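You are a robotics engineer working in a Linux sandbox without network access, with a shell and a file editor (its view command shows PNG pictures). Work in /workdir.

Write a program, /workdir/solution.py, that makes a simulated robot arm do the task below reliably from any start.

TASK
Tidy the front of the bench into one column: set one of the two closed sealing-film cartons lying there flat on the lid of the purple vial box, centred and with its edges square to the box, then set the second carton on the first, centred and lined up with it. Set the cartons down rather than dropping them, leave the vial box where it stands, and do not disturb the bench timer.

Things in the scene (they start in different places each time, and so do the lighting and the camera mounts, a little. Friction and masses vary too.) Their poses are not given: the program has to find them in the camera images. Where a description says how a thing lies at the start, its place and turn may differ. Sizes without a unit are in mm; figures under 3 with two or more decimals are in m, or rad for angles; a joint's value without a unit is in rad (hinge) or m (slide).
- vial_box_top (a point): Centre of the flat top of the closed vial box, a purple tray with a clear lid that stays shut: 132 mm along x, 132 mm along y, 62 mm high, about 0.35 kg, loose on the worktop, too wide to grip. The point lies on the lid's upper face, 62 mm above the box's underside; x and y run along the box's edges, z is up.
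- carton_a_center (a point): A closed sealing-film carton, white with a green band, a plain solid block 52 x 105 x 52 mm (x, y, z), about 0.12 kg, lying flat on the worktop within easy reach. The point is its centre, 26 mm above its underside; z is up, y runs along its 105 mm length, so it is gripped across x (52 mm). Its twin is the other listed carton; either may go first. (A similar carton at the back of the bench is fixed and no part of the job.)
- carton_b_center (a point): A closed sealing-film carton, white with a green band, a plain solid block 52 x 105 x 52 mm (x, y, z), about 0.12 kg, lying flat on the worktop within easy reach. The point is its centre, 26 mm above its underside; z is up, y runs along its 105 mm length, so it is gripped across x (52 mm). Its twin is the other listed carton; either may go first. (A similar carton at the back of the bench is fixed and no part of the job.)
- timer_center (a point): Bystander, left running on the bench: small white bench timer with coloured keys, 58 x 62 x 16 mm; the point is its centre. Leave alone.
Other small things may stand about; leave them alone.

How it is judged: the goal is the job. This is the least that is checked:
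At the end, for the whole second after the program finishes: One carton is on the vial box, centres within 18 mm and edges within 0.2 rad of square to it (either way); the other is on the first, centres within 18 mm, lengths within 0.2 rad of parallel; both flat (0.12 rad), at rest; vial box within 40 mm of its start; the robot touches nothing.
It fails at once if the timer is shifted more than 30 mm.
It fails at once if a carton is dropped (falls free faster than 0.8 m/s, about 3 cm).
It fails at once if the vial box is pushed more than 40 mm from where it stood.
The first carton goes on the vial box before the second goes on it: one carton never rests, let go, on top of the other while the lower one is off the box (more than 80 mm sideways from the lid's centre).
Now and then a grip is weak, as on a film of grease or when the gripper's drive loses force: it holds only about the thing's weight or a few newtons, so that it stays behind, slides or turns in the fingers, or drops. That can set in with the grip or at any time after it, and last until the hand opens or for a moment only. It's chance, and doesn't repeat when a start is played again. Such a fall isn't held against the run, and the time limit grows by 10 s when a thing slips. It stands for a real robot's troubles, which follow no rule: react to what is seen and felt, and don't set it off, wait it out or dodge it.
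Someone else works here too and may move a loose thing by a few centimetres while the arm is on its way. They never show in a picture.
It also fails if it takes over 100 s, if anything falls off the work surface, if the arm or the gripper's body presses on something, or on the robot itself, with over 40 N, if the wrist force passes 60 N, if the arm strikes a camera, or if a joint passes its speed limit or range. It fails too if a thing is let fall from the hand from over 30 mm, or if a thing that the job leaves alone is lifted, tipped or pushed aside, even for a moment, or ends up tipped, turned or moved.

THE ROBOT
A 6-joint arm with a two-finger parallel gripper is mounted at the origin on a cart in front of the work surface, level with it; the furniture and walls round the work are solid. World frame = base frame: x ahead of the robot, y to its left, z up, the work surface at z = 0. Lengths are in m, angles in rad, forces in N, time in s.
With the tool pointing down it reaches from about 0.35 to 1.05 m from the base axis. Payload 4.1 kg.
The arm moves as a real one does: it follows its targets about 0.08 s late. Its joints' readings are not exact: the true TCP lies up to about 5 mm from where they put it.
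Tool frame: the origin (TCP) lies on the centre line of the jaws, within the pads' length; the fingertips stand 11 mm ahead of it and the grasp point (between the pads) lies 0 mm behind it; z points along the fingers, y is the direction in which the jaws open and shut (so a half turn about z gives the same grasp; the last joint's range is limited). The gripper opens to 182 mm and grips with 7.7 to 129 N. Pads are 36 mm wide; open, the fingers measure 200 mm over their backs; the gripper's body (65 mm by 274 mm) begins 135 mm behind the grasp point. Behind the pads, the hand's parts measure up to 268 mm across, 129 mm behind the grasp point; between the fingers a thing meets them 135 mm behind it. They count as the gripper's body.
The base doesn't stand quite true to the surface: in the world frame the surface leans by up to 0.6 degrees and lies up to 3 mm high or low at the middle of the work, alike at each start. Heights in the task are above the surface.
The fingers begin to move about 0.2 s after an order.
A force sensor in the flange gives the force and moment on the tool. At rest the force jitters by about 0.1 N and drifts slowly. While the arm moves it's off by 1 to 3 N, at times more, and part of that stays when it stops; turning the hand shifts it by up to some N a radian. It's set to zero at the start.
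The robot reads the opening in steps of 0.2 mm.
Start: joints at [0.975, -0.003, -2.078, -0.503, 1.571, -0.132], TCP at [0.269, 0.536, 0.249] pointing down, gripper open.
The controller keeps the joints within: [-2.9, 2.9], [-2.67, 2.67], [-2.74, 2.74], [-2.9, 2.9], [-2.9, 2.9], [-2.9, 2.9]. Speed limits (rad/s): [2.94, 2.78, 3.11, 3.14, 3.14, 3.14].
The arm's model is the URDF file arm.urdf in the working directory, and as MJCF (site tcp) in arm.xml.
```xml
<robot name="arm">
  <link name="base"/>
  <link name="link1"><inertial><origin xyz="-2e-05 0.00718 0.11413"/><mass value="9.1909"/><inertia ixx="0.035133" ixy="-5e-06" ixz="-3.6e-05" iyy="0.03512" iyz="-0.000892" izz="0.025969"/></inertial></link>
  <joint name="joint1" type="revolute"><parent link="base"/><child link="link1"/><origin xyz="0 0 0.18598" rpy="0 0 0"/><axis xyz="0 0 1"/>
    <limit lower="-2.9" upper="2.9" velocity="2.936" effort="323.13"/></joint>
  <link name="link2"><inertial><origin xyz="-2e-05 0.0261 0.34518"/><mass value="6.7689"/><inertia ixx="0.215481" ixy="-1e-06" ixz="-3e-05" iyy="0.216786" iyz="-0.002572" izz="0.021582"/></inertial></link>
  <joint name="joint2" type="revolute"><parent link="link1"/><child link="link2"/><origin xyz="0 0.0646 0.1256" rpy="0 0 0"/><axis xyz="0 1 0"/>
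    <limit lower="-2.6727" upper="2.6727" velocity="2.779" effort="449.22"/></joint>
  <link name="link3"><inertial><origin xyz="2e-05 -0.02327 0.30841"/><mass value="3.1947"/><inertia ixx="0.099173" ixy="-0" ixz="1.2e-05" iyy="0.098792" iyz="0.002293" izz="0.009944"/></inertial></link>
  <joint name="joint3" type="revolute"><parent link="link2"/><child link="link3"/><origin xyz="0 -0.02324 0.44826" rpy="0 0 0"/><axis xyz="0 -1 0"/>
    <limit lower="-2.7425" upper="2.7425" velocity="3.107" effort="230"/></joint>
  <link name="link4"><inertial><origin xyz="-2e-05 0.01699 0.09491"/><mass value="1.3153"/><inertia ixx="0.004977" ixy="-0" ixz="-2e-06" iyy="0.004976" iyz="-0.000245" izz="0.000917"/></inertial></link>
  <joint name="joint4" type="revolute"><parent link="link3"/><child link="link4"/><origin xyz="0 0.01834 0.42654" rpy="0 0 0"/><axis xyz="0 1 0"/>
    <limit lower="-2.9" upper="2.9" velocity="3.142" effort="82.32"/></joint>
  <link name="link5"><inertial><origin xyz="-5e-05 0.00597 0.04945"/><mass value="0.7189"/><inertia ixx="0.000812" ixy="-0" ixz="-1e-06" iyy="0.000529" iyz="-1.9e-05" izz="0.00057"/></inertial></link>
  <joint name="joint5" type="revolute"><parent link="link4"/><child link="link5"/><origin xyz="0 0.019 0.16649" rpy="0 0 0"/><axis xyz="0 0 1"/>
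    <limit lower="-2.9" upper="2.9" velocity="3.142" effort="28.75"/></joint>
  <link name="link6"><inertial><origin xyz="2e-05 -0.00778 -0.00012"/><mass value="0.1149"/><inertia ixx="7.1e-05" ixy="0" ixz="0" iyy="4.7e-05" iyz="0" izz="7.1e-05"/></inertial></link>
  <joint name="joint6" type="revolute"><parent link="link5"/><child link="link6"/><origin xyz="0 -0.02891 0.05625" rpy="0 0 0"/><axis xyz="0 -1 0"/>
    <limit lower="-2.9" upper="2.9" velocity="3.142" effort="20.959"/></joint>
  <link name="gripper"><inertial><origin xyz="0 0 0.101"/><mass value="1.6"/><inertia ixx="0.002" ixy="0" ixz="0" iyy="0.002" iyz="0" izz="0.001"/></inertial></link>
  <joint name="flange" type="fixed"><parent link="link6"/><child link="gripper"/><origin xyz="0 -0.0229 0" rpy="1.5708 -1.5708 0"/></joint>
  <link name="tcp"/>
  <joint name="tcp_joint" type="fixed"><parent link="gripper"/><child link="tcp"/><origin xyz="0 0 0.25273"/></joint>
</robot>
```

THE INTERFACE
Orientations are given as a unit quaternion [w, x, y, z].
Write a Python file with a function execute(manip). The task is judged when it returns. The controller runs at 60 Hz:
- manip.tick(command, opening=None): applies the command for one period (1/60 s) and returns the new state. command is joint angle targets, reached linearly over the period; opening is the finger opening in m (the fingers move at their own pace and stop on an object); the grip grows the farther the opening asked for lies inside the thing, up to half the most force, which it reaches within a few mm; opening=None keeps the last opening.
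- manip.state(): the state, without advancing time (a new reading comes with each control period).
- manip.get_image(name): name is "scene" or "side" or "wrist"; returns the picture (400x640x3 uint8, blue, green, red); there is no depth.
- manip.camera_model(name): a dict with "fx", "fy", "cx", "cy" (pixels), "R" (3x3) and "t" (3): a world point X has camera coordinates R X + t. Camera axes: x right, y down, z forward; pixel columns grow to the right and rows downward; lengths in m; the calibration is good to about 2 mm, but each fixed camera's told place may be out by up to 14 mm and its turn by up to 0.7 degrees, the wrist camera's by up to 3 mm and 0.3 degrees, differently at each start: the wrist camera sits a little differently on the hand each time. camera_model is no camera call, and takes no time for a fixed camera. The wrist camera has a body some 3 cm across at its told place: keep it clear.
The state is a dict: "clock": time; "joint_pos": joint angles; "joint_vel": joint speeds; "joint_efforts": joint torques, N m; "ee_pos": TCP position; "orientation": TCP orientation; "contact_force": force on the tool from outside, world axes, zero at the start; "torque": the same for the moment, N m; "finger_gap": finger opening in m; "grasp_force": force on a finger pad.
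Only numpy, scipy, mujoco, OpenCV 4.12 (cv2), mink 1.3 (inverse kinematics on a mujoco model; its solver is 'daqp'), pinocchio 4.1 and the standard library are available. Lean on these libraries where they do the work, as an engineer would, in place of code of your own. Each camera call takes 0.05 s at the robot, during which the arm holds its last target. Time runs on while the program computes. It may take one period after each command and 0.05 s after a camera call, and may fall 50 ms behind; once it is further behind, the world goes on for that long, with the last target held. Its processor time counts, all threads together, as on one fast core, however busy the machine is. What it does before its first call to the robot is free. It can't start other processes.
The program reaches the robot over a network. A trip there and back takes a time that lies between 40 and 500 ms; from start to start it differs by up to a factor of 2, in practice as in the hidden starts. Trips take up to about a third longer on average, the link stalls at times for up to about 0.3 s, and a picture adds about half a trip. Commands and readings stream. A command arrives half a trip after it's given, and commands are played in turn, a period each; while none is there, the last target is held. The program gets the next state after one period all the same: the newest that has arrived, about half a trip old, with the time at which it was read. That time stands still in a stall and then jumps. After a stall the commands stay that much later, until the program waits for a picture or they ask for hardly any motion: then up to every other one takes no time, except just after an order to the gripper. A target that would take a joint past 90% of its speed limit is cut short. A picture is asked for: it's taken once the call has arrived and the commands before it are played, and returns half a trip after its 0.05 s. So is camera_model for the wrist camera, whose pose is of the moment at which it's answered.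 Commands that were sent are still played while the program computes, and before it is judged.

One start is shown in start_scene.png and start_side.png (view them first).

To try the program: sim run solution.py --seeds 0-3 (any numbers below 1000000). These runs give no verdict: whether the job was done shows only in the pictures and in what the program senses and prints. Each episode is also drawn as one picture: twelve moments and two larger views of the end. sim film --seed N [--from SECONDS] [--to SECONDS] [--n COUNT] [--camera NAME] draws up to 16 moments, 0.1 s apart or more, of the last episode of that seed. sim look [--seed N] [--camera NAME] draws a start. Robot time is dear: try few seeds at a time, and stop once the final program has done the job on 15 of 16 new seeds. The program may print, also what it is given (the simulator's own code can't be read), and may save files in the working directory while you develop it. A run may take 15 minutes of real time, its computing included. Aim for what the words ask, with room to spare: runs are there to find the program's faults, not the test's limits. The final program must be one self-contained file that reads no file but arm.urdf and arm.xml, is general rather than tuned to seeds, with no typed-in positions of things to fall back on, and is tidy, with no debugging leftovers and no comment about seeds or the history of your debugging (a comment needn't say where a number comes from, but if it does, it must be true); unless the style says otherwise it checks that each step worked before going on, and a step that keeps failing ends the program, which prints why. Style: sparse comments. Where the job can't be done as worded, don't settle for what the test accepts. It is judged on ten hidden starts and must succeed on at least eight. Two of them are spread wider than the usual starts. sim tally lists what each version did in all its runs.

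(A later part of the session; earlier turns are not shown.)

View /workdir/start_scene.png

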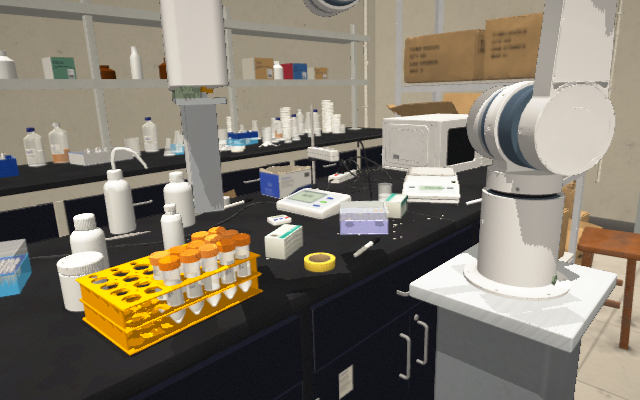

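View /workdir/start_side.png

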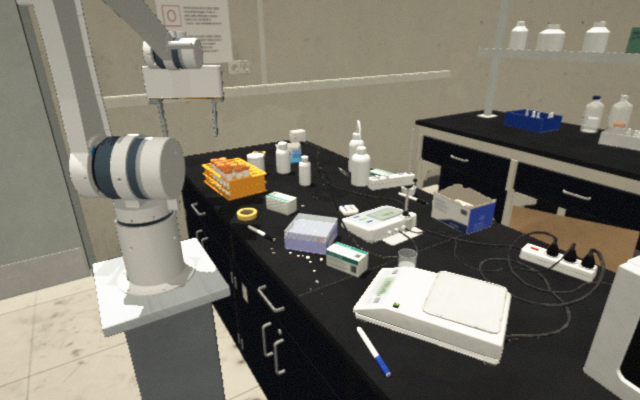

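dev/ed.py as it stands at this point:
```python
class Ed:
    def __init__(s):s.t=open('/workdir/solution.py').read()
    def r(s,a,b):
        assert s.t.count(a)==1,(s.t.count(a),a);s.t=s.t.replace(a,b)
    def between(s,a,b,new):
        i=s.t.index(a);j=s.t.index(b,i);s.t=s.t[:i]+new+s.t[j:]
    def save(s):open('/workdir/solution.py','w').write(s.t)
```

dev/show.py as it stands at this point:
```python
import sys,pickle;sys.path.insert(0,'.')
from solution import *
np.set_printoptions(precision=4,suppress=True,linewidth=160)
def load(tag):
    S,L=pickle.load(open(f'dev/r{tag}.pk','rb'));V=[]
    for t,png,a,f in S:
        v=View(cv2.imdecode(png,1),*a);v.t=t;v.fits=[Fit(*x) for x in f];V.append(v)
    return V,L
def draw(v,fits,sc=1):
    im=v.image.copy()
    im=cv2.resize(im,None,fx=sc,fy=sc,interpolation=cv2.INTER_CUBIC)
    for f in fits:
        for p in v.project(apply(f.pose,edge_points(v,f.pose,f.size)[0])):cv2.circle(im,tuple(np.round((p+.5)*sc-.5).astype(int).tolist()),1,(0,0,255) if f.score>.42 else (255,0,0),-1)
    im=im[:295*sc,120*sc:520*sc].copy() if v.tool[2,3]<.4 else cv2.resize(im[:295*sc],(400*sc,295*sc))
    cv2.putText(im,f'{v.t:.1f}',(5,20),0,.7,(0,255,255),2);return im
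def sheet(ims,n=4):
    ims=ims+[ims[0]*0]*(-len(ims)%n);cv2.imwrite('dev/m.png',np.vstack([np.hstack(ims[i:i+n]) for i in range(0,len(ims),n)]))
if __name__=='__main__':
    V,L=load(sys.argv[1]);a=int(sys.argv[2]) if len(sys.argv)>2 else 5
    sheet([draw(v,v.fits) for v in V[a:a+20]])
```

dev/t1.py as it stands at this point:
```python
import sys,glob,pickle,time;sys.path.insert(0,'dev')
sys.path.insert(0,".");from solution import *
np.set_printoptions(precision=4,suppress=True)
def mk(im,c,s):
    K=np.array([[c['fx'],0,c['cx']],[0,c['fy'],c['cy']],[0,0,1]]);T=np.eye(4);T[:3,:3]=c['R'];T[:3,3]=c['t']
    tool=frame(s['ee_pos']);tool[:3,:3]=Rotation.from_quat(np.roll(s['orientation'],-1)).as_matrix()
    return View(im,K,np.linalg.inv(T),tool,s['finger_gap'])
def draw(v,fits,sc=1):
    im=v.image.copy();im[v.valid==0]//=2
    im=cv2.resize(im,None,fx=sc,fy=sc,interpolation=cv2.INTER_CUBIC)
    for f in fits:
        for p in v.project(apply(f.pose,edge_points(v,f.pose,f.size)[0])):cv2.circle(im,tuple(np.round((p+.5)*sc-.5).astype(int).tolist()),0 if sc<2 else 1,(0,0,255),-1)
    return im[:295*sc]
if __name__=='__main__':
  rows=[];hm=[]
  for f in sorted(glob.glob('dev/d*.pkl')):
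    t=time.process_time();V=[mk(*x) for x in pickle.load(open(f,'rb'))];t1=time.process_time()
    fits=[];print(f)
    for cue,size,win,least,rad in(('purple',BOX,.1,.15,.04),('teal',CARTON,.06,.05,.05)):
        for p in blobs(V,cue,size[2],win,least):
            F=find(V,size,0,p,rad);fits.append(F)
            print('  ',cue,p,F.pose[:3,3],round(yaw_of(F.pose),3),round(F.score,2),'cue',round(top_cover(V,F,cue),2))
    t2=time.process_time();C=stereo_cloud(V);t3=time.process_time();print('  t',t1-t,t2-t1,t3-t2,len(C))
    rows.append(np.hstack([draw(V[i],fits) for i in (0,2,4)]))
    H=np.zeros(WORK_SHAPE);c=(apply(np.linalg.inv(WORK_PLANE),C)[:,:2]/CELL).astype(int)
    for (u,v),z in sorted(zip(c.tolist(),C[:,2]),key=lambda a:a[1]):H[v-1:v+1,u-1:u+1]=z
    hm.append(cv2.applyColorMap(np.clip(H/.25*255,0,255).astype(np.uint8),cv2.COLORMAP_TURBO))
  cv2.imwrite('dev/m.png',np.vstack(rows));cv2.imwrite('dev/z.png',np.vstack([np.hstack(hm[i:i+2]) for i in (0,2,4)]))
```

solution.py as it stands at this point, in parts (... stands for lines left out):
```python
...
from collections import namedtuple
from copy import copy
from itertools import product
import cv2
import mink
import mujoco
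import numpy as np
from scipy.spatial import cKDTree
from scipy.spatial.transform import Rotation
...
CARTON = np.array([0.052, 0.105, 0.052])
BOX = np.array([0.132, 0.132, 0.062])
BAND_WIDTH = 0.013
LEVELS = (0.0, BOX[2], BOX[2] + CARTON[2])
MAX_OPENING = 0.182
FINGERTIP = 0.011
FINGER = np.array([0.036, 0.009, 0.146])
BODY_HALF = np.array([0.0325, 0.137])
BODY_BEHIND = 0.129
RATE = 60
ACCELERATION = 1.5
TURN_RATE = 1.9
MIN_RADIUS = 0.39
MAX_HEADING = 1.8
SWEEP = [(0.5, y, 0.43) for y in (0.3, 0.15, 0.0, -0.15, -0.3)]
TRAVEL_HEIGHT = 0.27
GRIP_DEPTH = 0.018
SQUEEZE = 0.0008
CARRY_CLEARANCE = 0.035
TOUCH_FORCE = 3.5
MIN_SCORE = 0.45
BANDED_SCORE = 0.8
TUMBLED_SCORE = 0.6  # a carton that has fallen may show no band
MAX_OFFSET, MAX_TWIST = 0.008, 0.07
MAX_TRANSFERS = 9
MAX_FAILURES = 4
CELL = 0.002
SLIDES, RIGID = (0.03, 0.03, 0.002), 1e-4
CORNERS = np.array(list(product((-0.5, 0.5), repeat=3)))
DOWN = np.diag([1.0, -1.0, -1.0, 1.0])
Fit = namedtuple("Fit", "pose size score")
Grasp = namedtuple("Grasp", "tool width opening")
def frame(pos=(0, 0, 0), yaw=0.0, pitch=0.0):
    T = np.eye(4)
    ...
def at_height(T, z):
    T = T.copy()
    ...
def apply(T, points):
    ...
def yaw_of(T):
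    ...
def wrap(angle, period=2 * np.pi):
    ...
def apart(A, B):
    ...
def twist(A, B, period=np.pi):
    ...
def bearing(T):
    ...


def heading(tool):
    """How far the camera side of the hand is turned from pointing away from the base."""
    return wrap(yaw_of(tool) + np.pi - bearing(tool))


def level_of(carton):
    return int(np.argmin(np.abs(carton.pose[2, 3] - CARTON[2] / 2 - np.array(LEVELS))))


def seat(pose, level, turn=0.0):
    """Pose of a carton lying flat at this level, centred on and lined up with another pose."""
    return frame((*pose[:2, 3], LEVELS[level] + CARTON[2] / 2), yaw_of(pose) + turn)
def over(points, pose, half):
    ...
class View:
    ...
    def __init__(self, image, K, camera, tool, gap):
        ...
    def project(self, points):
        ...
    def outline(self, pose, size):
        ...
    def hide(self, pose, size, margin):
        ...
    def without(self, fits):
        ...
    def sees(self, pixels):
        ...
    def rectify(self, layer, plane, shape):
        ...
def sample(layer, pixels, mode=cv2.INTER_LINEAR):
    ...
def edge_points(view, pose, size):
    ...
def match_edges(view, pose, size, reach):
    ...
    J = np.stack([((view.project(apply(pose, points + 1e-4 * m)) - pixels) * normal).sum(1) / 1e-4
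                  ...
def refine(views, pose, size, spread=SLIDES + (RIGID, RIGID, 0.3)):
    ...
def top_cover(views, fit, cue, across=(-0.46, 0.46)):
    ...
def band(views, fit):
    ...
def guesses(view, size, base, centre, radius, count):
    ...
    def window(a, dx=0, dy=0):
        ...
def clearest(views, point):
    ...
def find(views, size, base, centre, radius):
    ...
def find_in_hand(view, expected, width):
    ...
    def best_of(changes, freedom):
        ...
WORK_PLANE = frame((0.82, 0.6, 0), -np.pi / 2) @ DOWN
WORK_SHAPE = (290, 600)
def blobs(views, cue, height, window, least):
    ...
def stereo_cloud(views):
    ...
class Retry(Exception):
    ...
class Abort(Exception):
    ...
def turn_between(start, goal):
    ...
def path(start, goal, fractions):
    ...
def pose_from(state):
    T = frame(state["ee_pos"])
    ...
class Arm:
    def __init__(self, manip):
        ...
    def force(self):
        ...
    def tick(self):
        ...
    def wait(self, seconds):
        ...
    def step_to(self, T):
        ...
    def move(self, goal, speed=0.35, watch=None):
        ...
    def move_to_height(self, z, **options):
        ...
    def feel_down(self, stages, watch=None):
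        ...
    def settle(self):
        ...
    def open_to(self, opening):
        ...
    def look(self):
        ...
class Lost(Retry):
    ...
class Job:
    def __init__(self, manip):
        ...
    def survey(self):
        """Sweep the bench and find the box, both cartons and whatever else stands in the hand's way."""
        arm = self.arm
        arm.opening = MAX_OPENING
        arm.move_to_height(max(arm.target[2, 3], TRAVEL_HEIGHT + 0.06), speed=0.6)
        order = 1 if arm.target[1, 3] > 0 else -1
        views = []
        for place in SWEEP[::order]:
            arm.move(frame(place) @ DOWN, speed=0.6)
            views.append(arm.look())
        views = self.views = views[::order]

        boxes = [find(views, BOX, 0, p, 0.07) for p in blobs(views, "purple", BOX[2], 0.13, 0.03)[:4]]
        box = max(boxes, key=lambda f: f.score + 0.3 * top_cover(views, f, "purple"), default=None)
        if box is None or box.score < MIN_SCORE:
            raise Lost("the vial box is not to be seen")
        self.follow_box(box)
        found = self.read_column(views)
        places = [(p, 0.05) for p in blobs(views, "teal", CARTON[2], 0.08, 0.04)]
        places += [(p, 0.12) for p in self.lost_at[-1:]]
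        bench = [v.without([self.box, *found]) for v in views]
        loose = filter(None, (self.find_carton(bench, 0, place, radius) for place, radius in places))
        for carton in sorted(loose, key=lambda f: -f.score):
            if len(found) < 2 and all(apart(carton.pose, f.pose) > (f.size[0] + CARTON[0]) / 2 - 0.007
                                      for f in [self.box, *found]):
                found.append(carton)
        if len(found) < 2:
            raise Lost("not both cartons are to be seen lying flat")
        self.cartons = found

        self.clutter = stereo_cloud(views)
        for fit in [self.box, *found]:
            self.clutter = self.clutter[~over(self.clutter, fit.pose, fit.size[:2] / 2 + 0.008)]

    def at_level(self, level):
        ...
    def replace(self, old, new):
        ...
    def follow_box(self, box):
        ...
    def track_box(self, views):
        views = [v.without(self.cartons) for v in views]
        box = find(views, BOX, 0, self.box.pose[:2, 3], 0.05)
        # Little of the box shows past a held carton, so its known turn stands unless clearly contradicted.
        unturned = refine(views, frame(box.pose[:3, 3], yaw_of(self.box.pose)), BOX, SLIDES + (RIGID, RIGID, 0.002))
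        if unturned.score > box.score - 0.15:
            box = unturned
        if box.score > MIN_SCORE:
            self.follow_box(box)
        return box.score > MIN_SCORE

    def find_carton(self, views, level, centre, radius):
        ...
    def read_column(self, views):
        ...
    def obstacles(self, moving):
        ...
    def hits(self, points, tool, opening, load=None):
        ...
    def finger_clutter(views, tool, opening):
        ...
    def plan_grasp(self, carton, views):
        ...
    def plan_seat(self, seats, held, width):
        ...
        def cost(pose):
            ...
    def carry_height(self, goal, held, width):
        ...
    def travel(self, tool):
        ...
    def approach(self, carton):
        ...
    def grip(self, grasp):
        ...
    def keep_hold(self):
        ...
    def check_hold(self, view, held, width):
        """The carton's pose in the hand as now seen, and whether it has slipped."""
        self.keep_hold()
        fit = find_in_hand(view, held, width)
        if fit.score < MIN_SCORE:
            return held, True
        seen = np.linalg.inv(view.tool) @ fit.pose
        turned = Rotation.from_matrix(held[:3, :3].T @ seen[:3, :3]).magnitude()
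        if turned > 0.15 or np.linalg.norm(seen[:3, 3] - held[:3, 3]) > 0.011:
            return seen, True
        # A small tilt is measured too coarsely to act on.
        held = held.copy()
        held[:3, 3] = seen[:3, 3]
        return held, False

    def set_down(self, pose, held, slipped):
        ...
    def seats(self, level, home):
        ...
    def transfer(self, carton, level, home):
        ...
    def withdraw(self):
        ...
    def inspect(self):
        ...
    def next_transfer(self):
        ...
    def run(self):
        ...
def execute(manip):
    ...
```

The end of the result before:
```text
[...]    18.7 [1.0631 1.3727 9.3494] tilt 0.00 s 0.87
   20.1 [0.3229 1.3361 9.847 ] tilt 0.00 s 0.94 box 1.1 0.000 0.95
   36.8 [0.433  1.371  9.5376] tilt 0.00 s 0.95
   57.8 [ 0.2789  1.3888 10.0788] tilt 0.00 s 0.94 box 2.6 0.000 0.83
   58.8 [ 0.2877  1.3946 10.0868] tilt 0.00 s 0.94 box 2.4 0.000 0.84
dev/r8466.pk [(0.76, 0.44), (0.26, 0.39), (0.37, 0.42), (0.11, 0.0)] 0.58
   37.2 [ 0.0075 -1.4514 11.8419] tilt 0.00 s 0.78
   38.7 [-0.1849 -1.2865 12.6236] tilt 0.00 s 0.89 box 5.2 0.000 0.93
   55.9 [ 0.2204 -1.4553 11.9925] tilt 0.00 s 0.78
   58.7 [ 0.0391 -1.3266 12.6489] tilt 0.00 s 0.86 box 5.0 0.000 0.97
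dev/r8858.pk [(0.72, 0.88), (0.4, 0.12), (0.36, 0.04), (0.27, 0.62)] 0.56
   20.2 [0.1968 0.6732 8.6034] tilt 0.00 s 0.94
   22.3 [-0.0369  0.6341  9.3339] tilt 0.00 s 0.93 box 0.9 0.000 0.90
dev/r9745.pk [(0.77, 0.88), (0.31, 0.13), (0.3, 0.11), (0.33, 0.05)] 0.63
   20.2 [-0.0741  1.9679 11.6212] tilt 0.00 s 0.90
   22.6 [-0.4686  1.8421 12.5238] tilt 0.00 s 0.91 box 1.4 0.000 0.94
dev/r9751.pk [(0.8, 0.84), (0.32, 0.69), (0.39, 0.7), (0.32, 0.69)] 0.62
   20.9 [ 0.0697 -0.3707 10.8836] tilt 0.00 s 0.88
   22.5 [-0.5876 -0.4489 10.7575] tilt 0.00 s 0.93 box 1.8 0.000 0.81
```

```bash
cd /workdir; python3 - <<'E'
import sys;sys.path.insert(0,'dev')
from ed import Ed
e=Ed()
e.between("        boxes = [find(","        self.follow_box(box)\n        found",'''        # In some light the lid hardly looks purple, so the box is also sought by its outline alone.
        places = [(p, 0.07) for p in blobs(views, "purple", BOX[2], 0.13, 0.03)[:2]]
        places += [(p[:2], 0.18) for p in SWEEP[::2]]
        box = max((find(views, BOX, 0, place, radius) for place, radius in places),
                  key=lambda f: f.score + 0.3 * top_cover(views, f, "purple"))
        if box.score < MIN_SCORE:
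            raise Lost("the vial box is not to be seen")
''')
e.r("turned > 0.15 or np.linalg.norm(seen[:3, 3] - held[:3, 3]) > 0.011","turned > 0.2 or np.linalg.norm(seen[:3, 3] - held[:3, 3]) > 0.014")
e.save()
E
cat > dev/t6.py <<'E'
import sys,time,glob;sys.path.insert(0,'dev')
from show import *
import t1
for f in sorted(glob.glob('dev/r*.pk')+glob.glob('dev/d*.pkl')):
    W=load(f[5:-3])[0][:5] if f[4]=='r' else [t1.mk(*x) for x in pickle.load(open(f,'rb'))];t=time.process_time()
    B=[find(W,BOX,0,p[:2],.18) for p in SWEEP[::2]]
    print(f,[(round(float(b.score),2),round(float(top_cover(W,b,'purple')),2)) for b in B],round(time.process_time()-t,2))
E
OMP_NUM_THREADS=1 python3 dev/t6.py; sed -n '/^class Job/,$p' solution.py
```

```text
dev/d2186.pkl [(0.46, 0.0), (0.66, 0.76), (0.46, 0.01)] 0.75
dev/d5543.pkl [(0.59, 0.0), (0.7, 0.8), (0.45, 0.01)] 0.73
dev/d6685.pkl [(0.62, 0.0), (0.57, 0.64), (0.45, 0.02)] 0.75
dev/d8858.pkl [(0.75, 0.86), (0.48, 0.89), (0.45, 0.12)] 0.72
dev/d8988.pkl [(0.52, 0.52), (0.41, 0.0), (0.44, 0.0)] 0.7
dev/d9751.pkl [(0.72, 0.84), (0.68, 0.86), (0.44, 0.01)] 0.67
dev/r2445.pk [(0.55, 0.0), (0.76, 0.74), (0.41, 0.0)] 0.77
dev/r2585.pk [(0.67, 0.09), (0.73, 0.09), (0.43, 0.01)] 0.74
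dev/r2617.pk [(0.51, 0.0), (0.85, 0.77), (0.45, 0.57)] 0.77
dev/r2797.pk [(0.48, 0.0), (0.83, 0.72), (0.4, 0.0)] 0.75
dev/r3348.pk [(0.83, 0.72), (0.41, 0.0), (0.41, 0.0)] 0.74
dev/r3415.pk [(0.78, 0.78), (0.85, 0.78), (0.47, 0.01)] 0.74
dev/r3463.pk [(0.56, 0.0), (0.82, 0.72), (0.42, 0.01)] 0.68
dev/r4010.pk [(0.58, 0.0), (0.81, 0.77), (0.4, 0.0)] 0.7
dev/r8466.pk [(0.8, 0.44), (0.82, 0.44), (0.45, 0.0)] 0.72
dev/r8858.pk [(0.79, 0.87), (0.46, 0.13), (0.42, 0.12)] 0.75
dev/r9745.pk [(0.58, 0.0), (0.77, 0.88), (0.84, 0.87)] 0.69
dev/r9751.pk [(0.8, 0.84), (0.74, 0.85), (0.4, 0.01)] 0.7
class Job:
    def __init__(self, manip):
        self.arm = Arm(manip)
        self.box = None
        self.cartons = []
        self.clutter = np.zeros((0, 3))
        self.views = []
        self.lost_at = []
        self.grasp = None

    # ---- what is where

    def survey(self):
        """Sweep the bench and find the box, both cartons and whatever else stands in the hand's way."""
        arm = self.arm
        arm.opening = MAX_OPENING
        arm.move_to_height(max(arm.target[2, 3], TRAVEL_HEIGHT + 0.06), speed=0.6)
        order = 1 if arm.target[1, 3] > 0 else -1
        views = []
        for place in SWEEP[::order]:
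            arm.move(frame(place) @ DOWN, speed=0.6)
            views.append(arm.look())
        views = self.views = views[::order]

        # In some light the lid hardly looks purple, so the box is also sought by its outline alone.
        places = [(p, 0.07) for p in blobs(views, "purple", BOX[2], 0.13, 0.03)[:2]]
        places += [(p[:2], 0.18) for p in SWEEP[::2]]
        box = max((find(views, BOX, 0, place, radius) for place, radius in places),
                  key=lambda f: f.score + 0.3 * top_cover(views, f, "purple"))
        if box.score < MIN_SCORE:
            raise Lost("the vial box is not to be seen")
        self.follow_box(box)
        found = self.read_column(views)
        places = [(p, 0.05) for p in blobs(views, "teal", CARTON[2], 0.08, 0.04)]
        places += [(p, 0.12) for p in self.lost_at[-1:]]
        bench = [v.without([self.box, *found]) for v in views]
        loose = filter(None, (self.find_carton(bench, 0, place, radius) for place, radius in places))
        for carton in sorted(loose, key=lambda f: -f.score):
            if len(found) < 2 and all(apart(carton.pose, f.pose) > (f.size[0] + CARTON[0]) / 2 - 0.007
                                      for f in [self.box, *found]):
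                found.append(carton)
        if len(found) < 2:
            raise Lost("not both cartons are to be seen lying flat")
        self.cartons = found

        self.clutter = stereo_cloud(views)
        for fit in [self.box, *found]:
            self.clutter = self.clutter[~over(self.clutter, fit.pose, fit.size[:2] / 2 + 0.008)]

    def at_level(self, level):
        return [c for c in self.cartons if level_of(c) == level]

    def replace(self, old, new):
        self.cartons = [c for c in self.cartons if c is not old] + ([new] if new else [])

    def follow_box(self, box):
        """Take a new measurement of the box; what lies on it goes along."""
        if self.box:
            yaw = yaw_of(self.box.pose)
            box = box._replace(pose=frame(box.pose[:3, 3], yaw + wrap(yaw_of(box.pose) - yaw, np.pi / 2)))
            shift = at_height(box.pose, 0) @ np.linalg.inv(at_height(self.box.pose, 0))
            self.cartons = [c._replace(pose=shift @ c.pose) if level_of(c) else c for c in self.cartons]
        self.box = box

    def track_box(self, views):
        views = [v.without(self.cartons) for v in views]
        box = find(views, BOX, 0, self.box.pose[:2, 3], 0.05)
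        # Little of the box shows past a held carton, so its known turn stands unless clearly contradicted.
        unturned = refine(views, frame(box.pose[:3, 3], yaw_of(self.box.pose)), BOX, SLIDES + (RIGID, RIGID, 0.002))
        if unturned.score > box.score - 0.15:
            box = unturned
        if box.score > MIN_SCORE:
            self.follow_box(box)
        return box.score > MIN_SCORE

    def find_carton(self, views, level, centre, radius):
        fit = find(views, CARTON, LEVELS[level], centre, radius)
        return fit if fit.score > (TUMBLED_SCORE if self.lost_at else BANDED_SCORE) else None

    def read_column(self, views):
        """The cartons now on the box."""
        centre = self.box.pose[:2, 3]
        lower = self.find_carton(views, 1, centre, 0.07)
        upper = self.find_carton(views, 2, centre, 0.07) if self.at_level(1) and not self.at_level(0) else None
        if upper is None or lower and lower.score > upper.score + 0.1:
            return [lower] if lower else []
        known = self.at_level(1)[0]
        lower = refine([v.without([upper]) for v in views], known.pose, CARTON)
        return [lower if lower.score > 0.7 else known, upper]

    # ---- where the hand fits

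    def obstacles(self, moving):
        u = np.linspace(-0.5, 0.5, 30)
        top = np.array(list(product(u, u, [0.5])))
        return np.vstack([self.clutter] + [apply(f.pose, top * f.size)
                                           for f in [self.box, *self.cartons] if f is not moving])

    def hits(self, points, tool, opening, load=None):
        """How many obstacle points reach up into the hand, or into the carton it carries."""
        eye = (tool @ self.arm.mount)[:3, 3]
        parts = [(tool @ frame((0, 0, -BODY_BEHIND)), BODY_HALF + 0.015, 0.015),
                 (frame(eye), (0.03, 0.03), 0.03),
                 (tool @ frame((0, 0, FINGERTIP)), (FINGER[0] / 2 + 0.004, opening / 2 + FINGER[1] + 0.004), 0.003)]
        if load is not None:
            parts.append((tool @ load, CARTON[:2] / 2 + 0.004, CARTON[2] / 2 + 0.008))
        count = 0
        for pose, half, below in parts:
            count += over(points[points[:, 2] > pose[2, 3] - below], pose, half).sum()
        return count

    @staticmethod
    def finger_clutter(views, tool, opening):
        """Share of the worse of the two fingers' landing spots that no view shows as bare worktop."""
        shares = []
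        for side in (-1, 1):
            grid = product(np.linspace(-0.022, 0.022, 12), side * (opening / 2 + np.linspace(0, 0.013, 5)), [0.018])
            points = apply(tool, np.array(list(grid)))
            bright = np.full(len(points), np.inf)
            for view in views:
                pixels = view.project(points)
                bright = np.minimum(bright, np.where(view.sees(pixels), sample(view.bright, pixels[None])[0], np.inf))
            shares.append(np.where(np.isinf(bright), 0.1, bright).mean())
        return max(shares)

    def plan_grasp(self, carton, views):
        """Grip across the width, or by the ends where the hand has no room for that."""
        points = self.obstacles(carton)
        centre = frame((0, 0, CARTON[2] / 2 - GRIP_DEPTH))
        options = []
        for quarter, (spare, tightness) in product(range(4), ((0.036, 0), (0.026, 0.4), (0.016, 1.0))):
            tool = seat(carton.pose, level_of(carton), quarter * np.pi / 2) @ centre @ DOWN
            width = CARTON[0] if quarter % 2 else CARTON[1]
            if abs(heading(tool)) > MAX_HEADING:
                continue
            risk = self.hits(points, tool, width + spare) / 8
            if level_of(carton) == 0:
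                risk += 8 * self.finger_clutter(views, tool, width + spare)
            cost = risk + tightness + 2.5 * (width > CARTON[0]) + 0.15 * abs(turn_between(self.arm.target, tool))
            options.append((cost, risk, Grasp(tool, width, width + spare)))
        _, risk, grasp = min(options, key=lambda o: o[0])
        if risk > 12:
            raise Lost("there is no room for the hand at the carton")
        return grasp

    def plan_seat(self, seats, held, width):
        """Of the equivalent poses for the carton, the one that suits the hand best."""
        points = self.obstacles(None)

        def cost(pose):
            tool = pose @ np.linalg.inv(held)
            return (self.hits(points, tool, width) / 8 + 100 * (abs(heading(tool)) > MAX_HEADING)
                    + 0.3 * abs(turn_between(self.arm.target, tool)) + 0.2 * abs(heading(tool)))

        return min(seats, key=cost)

    def carry_height(self, goal, held, width):
        points = self.obstacles(None)
        start = self.arm.target
        lowest = max(start[2, 3], goal[2, 3]) + CARRY_CLEARANCE
        heights = [lowest, *np.arange(lowest + 0.03, TRAVEL_HEIGHT + 0.04, 0.03)]
        for z in heights:
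            poses = path(at_height(start, z), at_height(goal, z), np.linspace(0, 1, 15))
            if max(self.hits(points, T, width, held) for T in poses) < 25:
                return z
        return heights[-1]

    # ---- handling

    def travel(self, tool):
        self.arm.move_to_height(max(self.arm.target[2, 3], TRAVEL_HEIGHT), speed=0.5)
        self.arm.move(at_height(tool, TRAVEL_HEIGHT), speed=0.5)

    def approach(self, carton):
        """Come to just above the carton, until two looks in a row agree on where it lies."""
        arm = self.arm
        grasp = self.plan_grasp(carton, self.views)
        arm.opening = grasp.opening
        self.travel(grasp.tool)
        views = []
        for _ in range(5):
            twins = [c for c in self.cartons if c is not carton and level_of(c) >= level_of(carton)]
            views.append(arm.look())
            seen = self.find_carton([views[-1].without(twins)], level_of(carton), carton.pose[:2, 3], 0.06)
            if seen is None:
                raise Lost("the carton is not where it was")
            steady = apart(seen.pose, carton.pose) < 0.005 and twist(seen.pose, carton.pose) < 0.06
            self.replace(carton, seen)
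            carton = seen
            grasp = self.plan_grasp(carton, views[-2:])
            hover = at_height(grasp.tool, grasp.tool[2, 3] + GRIP_DEPTH + FINGERTIP + 0.018)
            arm.opening = grasp.opening
            if apart(hover, arm.target) > 0.015 or abs(turn_between(arm.target, hover)) > 0.2:
                self.travel(hover)
                steady = False
            arm.move(hover, speed=0.4)
            if steady and len(views) > 1:
                return carton, grasp
        raise Retry("the carton does not keep still")

    def grip(self, grasp):
        arm = self.arm
        z = grasp.tool[2, 3]
        arm.open_to(grasp.opening)
        arm.move_to_height(z + GRIP_DEPTH + FINGERTIP + 0.007)
        if arm.feel_down([(z + GRIP_DEPTH + FINGERTIP - 0.007, 0.014), (z, 0.03)]):
            raise Retry("the hand met something on the way down")
        arm.opening = grasp.width - SQUEEZE
        firm = 0
        for _ in range(2 * RATE):
            arm.tick()
            fits = abs(arm.state["finger_gap"] - grasp.width) < 0.003
            firm = firm + 1 if fits and arm.state["grasp_force"] > 12 else 0
            if firm == 8:
                return
        raise Retry("the grip did not take")

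    def keep_hold(self):
        """When the pads feel nothing, close them further to tell a lost carton from a weak grip."""
        arm, width = self.arm, self.grasp.width
        if arm.state["grasp_force"] < 1 and arm.opening > width - 0.01:
            arm.opening = width - 0.012
            self.lost_at.append(np.array(arm.state["ee_pos"][:2]))
        if arm.state["finger_gap"] < width - 0.006:
            raise Lost("the carton slipped out of the fingers")

    def check_hold(self, view, held, width):
        """The carton's pose in the hand as now seen, and whether it has slipped."""
        self.keep_hold()
        fit = find_in_hand(view, held, width)
        if fit.score < MIN_SCORE:
            return held, True
        seen = np.linalg.inv(view.tool) @ fit.pose
        turned = Rotation.from_matrix(held[:3, :3].T @ seen[:3, :3]).magnitude()
        if turned > 0.2 or np.linalg.norm(seen[:3, 3] - held[:3, 3]) > 0.014:
            return seen, True
        # A small tilt is measured too coarsely to act on.
        held = held.copy()
        held[:3, 3] = seen[:3, 3]
        return held, False

    def set_down(self, pose, held, slipped):
        arm = self.arm
        tool = pose @ np.linalg.inv(held)
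        z = tool[2, 3]
        start = z + (CARRY_CLEARANCE if slipped else 0.017)
        arm.move(at_height(tool, max(arm.target[2, 3], start)), speed=0.2, watch=self.keep_hold)
        arm.move_to_height(start, speed=0.2, watch=self.keep_hold)
        # A weak grip gives way before the touch is felt, so the descent ends a little below the seat.
        arm.feel_down([(z + 0.003, 0.015), (z - 0.014, 0.005)], self.keep_hold)

    def seats(self, level, home):
        if level == 0:
            return [seat(home, 0, turn) for turn in (0, np.pi)]
        if level == 1:
            return [seat(self.box.pose, 1, quarter * np.pi / 2) for quarter in range(4)]
        return [seat(self.at_level(1)[0].pose, 2, turn) for turn in (0, np.pi)]

    def transfer(self, carton, level, home):
        """Move a carton to the column's given level, or back to its home on the bench (level 0)."""
        arm = self.arm
        carton, grasp = self.approach(carton)
        self.grasp = grasp
        origin = seat(carton.pose, level_of(carton))
        held = np.linalg.inv(grasp.tool) @ origin
        try:
            self.grip(grasp)
            self.replace(carton, None)
            goal = self.plan_seat(self.seats(level, home), held, grasp.width)
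            height = self.carry_height(goal @ np.linalg.inv(held), held, grasp.width)
            arm.move_to_height(height, speed=0.25, watch=self.keep_hold)
            held, slipped = self.check_hold(arm.look(), held, grasp.width)
            if slipped or arm.state["grasp_force"] < 8:
                self.set_down(origin, held, True)
                self.replace(None, carton)
                raise Retry("the grip was weak, so the carton was put back")

            for _ in range(3):
                arm.move(at_height(goal @ np.linalg.inv(held), height), watch=self.keep_hold)
                view = arm.look()
                held, slipped = self.check_hold(view, held, grasp.width)
                box_seen = level == 0 or self.track_box([view.without([Fit(view.tool @ held, CARTON, 1)])])
                aimed, goal = goal, min(self.seats(level, home), key=lambda s: twist(s, goal, 2 * np.pi))
                if slipped or box_seen and apart(aimed, goal) < 0.01:
                    break
            self.set_down(goal, held, slipped)
            self.replace(None, Fit(goal, CARTON, 0))
        except Retry:
            self.withdraw()
            raise
        self.withdraw()

    def withdraw(self):
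        arm = self.arm
        arm.open_to(self.grasp.opening)
        arm.move_to_height(max(arm.target[2, 3], TRAVEL_HEIGHT), speed=0.4)
        arm.move(frame(arm.target[:3, 3], yaw_of(arm.target) + np.pi) @ DOWN)

    def inspect(self):
        """Look at the column from above and from one side."""
        arm = self.arm
        views = [arm.look()]
        arm.opening = MAX_OPENING
        aside = [arm.target @ frame((-0.02, side, -0.03)) for side in (-0.09, 0.09)]
        arm.move(min(aside, key=lambda T: np.hypot(*(T[:2, 3] - SWEEP[2][:2]))), speed=0.5)
        arm.open_to(MAX_OPENING)
        views.append(arm.look())
        expected = len(self.cartons) - len(self.at_level(0))
        if not self.track_box(views):
            raise Lost("the vial box is not where it was")
        column = self.read_column(views)
        if len(column) != expected:
            raise Lost("the column is not as expected")
        self.cartons = self.at_level(0) + column

    def next_transfer(self):
        """The carton to move and the level it goes to, or None when the column is right."""
        first, second = sorted(self.cartons, key=lambda c: (level_of(c) != 1, apart(c.pose, self.box.pose)))
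        if level_of(first) != 1:
            return first, 1
        if apart(first.pose, self.box.pose) > MAX_OFFSET or twist(first.pose, self.box.pose, np.pi / 2) > MAX_TWIST:
            return (second, 0) if level_of(second) else (first, 1)
        if level_of(second) != 2 or apart(second.pose, first.pose) > MAX_OFFSET \
                or twist(second.pose, first.pose) > MAX_TWIST:
            return second, 2
        return None

    def run(self):
        home, lost, failures = None, True, 0
        for _ in range(MAX_TRANSFERS):
            try:
                if lost:
                    self.survey()
                    lost = False
                step = self.next_transfer()
                if step is None:
                    return
                carton, level = step
                if home is None or level_of(carton) == 0:
                    home = carton.pose
                self.transfer(carton, level, home)
                if level:
                    self.inspect()
                failures = 0
            except Retry as error:
                print(f"{self.arm.state['clock']:.1f} s: {error}")
                lost, failures = isinstance(error, Lost), failures + 1
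                if failures == MAX_FAILURES:
                    raise Abort(f"{failures} tries in a row failed, the last because {error}") from error
        if lost or self.next_transfer():
            raise Abort(f"the column is still not right after {MAX_TRANSFERS} tries")


def execute(manip):
    job = Job(manip)
    try:
        job.run()
    except Abort as error:
        print(f"Stopped: {error}")
        return
    first, second = job.at_level(1)[0].pose, job.at_level(2)[0].pose
    print(f"Column built: first carton {1000 * apart(first, job.box.pose):.1f} mm and "
          f"{twist(first, job.box.pose, np.pi / 2):.3f} rad off the box, second "
          f"{1000 * apart(second, first):.1f} mm and {twist(second, first):.3f} rad off the first")
```

```bash
cd /workdir; python3 - <<'E'
import sys;sys.path.insert(0,'dev')
from ed import Ed
e=Ed()
e.between("        # In some light the lid","    def at_level",'''        self.follow_box(self.search_box(views))
        self.cartons = self.search_cartons(views)
        self.clutter = stereo_cloud(views)
        for fit in [self.box, *self.cartons]:
            self.clutter = self.clutter[~over(self.clutter, fit.pose, fit.size[:2] / 2 + 0.008)]

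    @staticmethod
    def search_box(views):
        def merit(fit):
            return fit.score + 0.3 * top_cover(views, fit, "purple")

        fits = [find(views, BOX, 0, place, 0.07) for place in blobs(views, "purple", BOX[2], 0.13, 0.03)[:3]]
        if not any(merit(fit) > 0.65 for fit in fits):
            # In some light the lid hardly looks purple, so go by its outline alone.
            fits += [find(views, BOX, 0, place[:2], 0.18) for place in SWEEP[::2]]
        box = max(fits, key=merit)
        if box.score < MIN_SCORE:
            raise Lost("the vial box is not to be seen")
        return box

    def search_cartons(self, views):
        def overlap(a, b):
            return level_of(a) == level_of(b) and apart(a.pose, b.pose) < (a.size[0] + b.size[0]) / 2 - 0.007

        column = self.read_column(views)
        bench = [v.without([self.box, *column]) for v in views]
        places = [(p, 0.05) for p in blobs(views, "teal", CARTON[2], 0.08, 0.04)]
        places += [(p, 0.12) for p in self.lost_at[-1:]]
        loose = filter(None, (self.find_carton(bench, 0, place, radius) for place, radius in places))
        found = []
        for carton in sorted([*column, *loose], key=lambda f: -f.score):
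            if not any(overlap(carton, other) for other in [self.box, *found]):
                found.append(carton)
        if len(found) < 2:
            raise Lost("the two cartons are not both to be seen lying flat")
        return found[:2]

''')
e.between("        lower = self.find_carton(views, 1","    # ---- where the hand",'''        lower = self.find_carton(views, 1, centre, 0.07)
        if self.at_level(0) or not self.at_level(1):
            return [lower] if lower else []
        upper = self.find_carton(views, 2, centre, 0.07)
        if lower and (upper is None or lower.score > upper.score + 0.1):
            beside = self.find_carton([v.without([lower]) for v in views], 1, centre, 0.07)
            return [lower, beside] if beside else [lower]
        if upper is None:
            return []
        known = self.at_level(1)[0]
        hidden = refine([v.without([upper]) for v in views], known.pose, CARTON)
        return [known._replace(pose=hidden.pose) if hidden.score > 0.7 else known, upper]

''')
e.r("Fit(goal, CARTON, 0)","Fit(goal, CARTON, BANDED_SCORE)")
e.r("def level_of(carton):\n    return int(np.argmin(np.abs(carton.pose[2, 3] - CARTON[2] / 2 - np.array(LEVELS))))",'''def level_of(fit):
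    """0 on the bench, 1 on the box, 2 on the first carton."""
    return int(np.argmin(np.abs(fit.pose[2, 3] - fit.size[2] / 2 - np.array(LEVELS))))''')
e.save()
E
python3 -m pyflakes solution.py 2>/dev/null; sim run solution.py --seeds 1000-1007
```

```text
seed 1000: ran (53.83 s, 1.82 s of it while the program computed)
  peaks (forces smoothed over 0.04 s; joint_speed as a share of its limit): {'wrist_N': 14.4, 'joint_speed': 0.6}; upsets: ['carton_a was moved 30 mm at 11.8 s']
  printed:
    Column built: first carton 3.1 mm and 0.005 rad off the box, second 1.0 mm and 0.013 rad off the first
seed 1001: ran (53.61 s, 1.49 s of it while the program computed)
  peaks (forces smoothed over 0.04 s; joint_speed as a share of its limit): {'wrist_N': 13.33, 'joint_speed': 0.53}; upsets: ['carton_a was moved 31 mm at 12.9 s']
  printed:
    Column built: first carton 2.1 mm and 0.003 rad off the box, second 2.3 mm and 0.009 rad off the first
seed 1002: ran (53.99 s, 1.92 s of it while the program computed)
  peaks (forces smoothed over 0.04 s; joint_speed as a share of its limit): {'wrist_N': 11.36, 'joint_speed': 0.49}
  printed:
    Column built: first carton 0.9 mm and 0.002 rad off the box, second 2.5 mm and 0.013 rad off the first
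seed 1003: ran (51.76 s, 1.49 s of it while the program computed)
  peaks (forces smoothed over 0.04 s; joint_speed as a share of its limit): {'wrist_N': 20.98, 'joint_speed': 0.6}; upsets: ['carton_a was moved 34 mm at 11.5 s']
  printed:
    Column built: first carton 2.9 mm and 0.008 rad off the box, second 1.4 mm and 0.007 rad off the first
seed 1004: ran (54.14 s, 1.43 s of it while the program computed)
  peaks (forces smoothed over 0.04 s; joint_speed as a share of its limit): {'wrist_N': 21.17, 'joint_speed': 0.62}; upsets: ['carton_a was moved 32 mm at 13.7 s']
  printed:
    Column built: first carton 0.3 mm and 0.012 rad off the box, second 2.0 mm and 0.003 rad off the first
seed 1005: ran (53.89 s, 1.61 s of it while the program computed)
  peaks (forces smoothed over 0.04 s; joint_speed as a share of its limit): {'wrist_N': 16.51, 'joint_speed': 0.55}
  printed:
    Column built: first carton 0.7 mm and 0.000 rad off the box, second 3.4 mm and 0.005 rad off the first
seed 1006: ran (54.68 s, 1.65 s of it while the program computed)
  peaks (forces smoothed over 0.04 s; joint_speed as a share of its limit): {'wrist_N': 12.46, 'joint_speed': 0.47}; upsets: ['carton_a was moved 27 mm at 13.1 s']
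  printed:
    Column built: first carton 2.7 mm and 0.002 rad off the box, second 1.6 mm and 0.018 rad off the first
seed 1007: ran (96.57 s, 4.54 s of it while the program computed)
  peaks (forces smoothed over 0.04 s; joint_speed as a share of its limit): {'wrist_N': 15.79, 'joint_speed': 0.61}; upsets: ['carton_a was moved 19 mm at 12.2 s']
  printed:
    22.0 s: the carton slipped out of the fingers
    62.2 s: the carton slipped out of the fingers
    Column built: first carton 2.0 mm and 0.016 rad off the box, second 1.3 mm and 0.005 rad off the first
seed 1000 drawn, picture: /workdir/pics/film_38_1000.png
seed 1001 drawn, picture: /workdir/pics/film_38_1001.png
seed 1002 drawn, picture: /workdir/pics/film_38_1002.png
seed 1003 drawn, picture: /workdir/pics/film_38_1003.png
seed 1004 drawn, picture: /workdir/pics/film_38_1004.png
seed 1005 drawn, picture: /workdir/pics/film_38_1005.png
seed 1006 drawn, picture: /workdir/pics/film_38_1006.png
seed 1007 drawn, picture: /workdir/pics/film_38_1007.png
8 run
```

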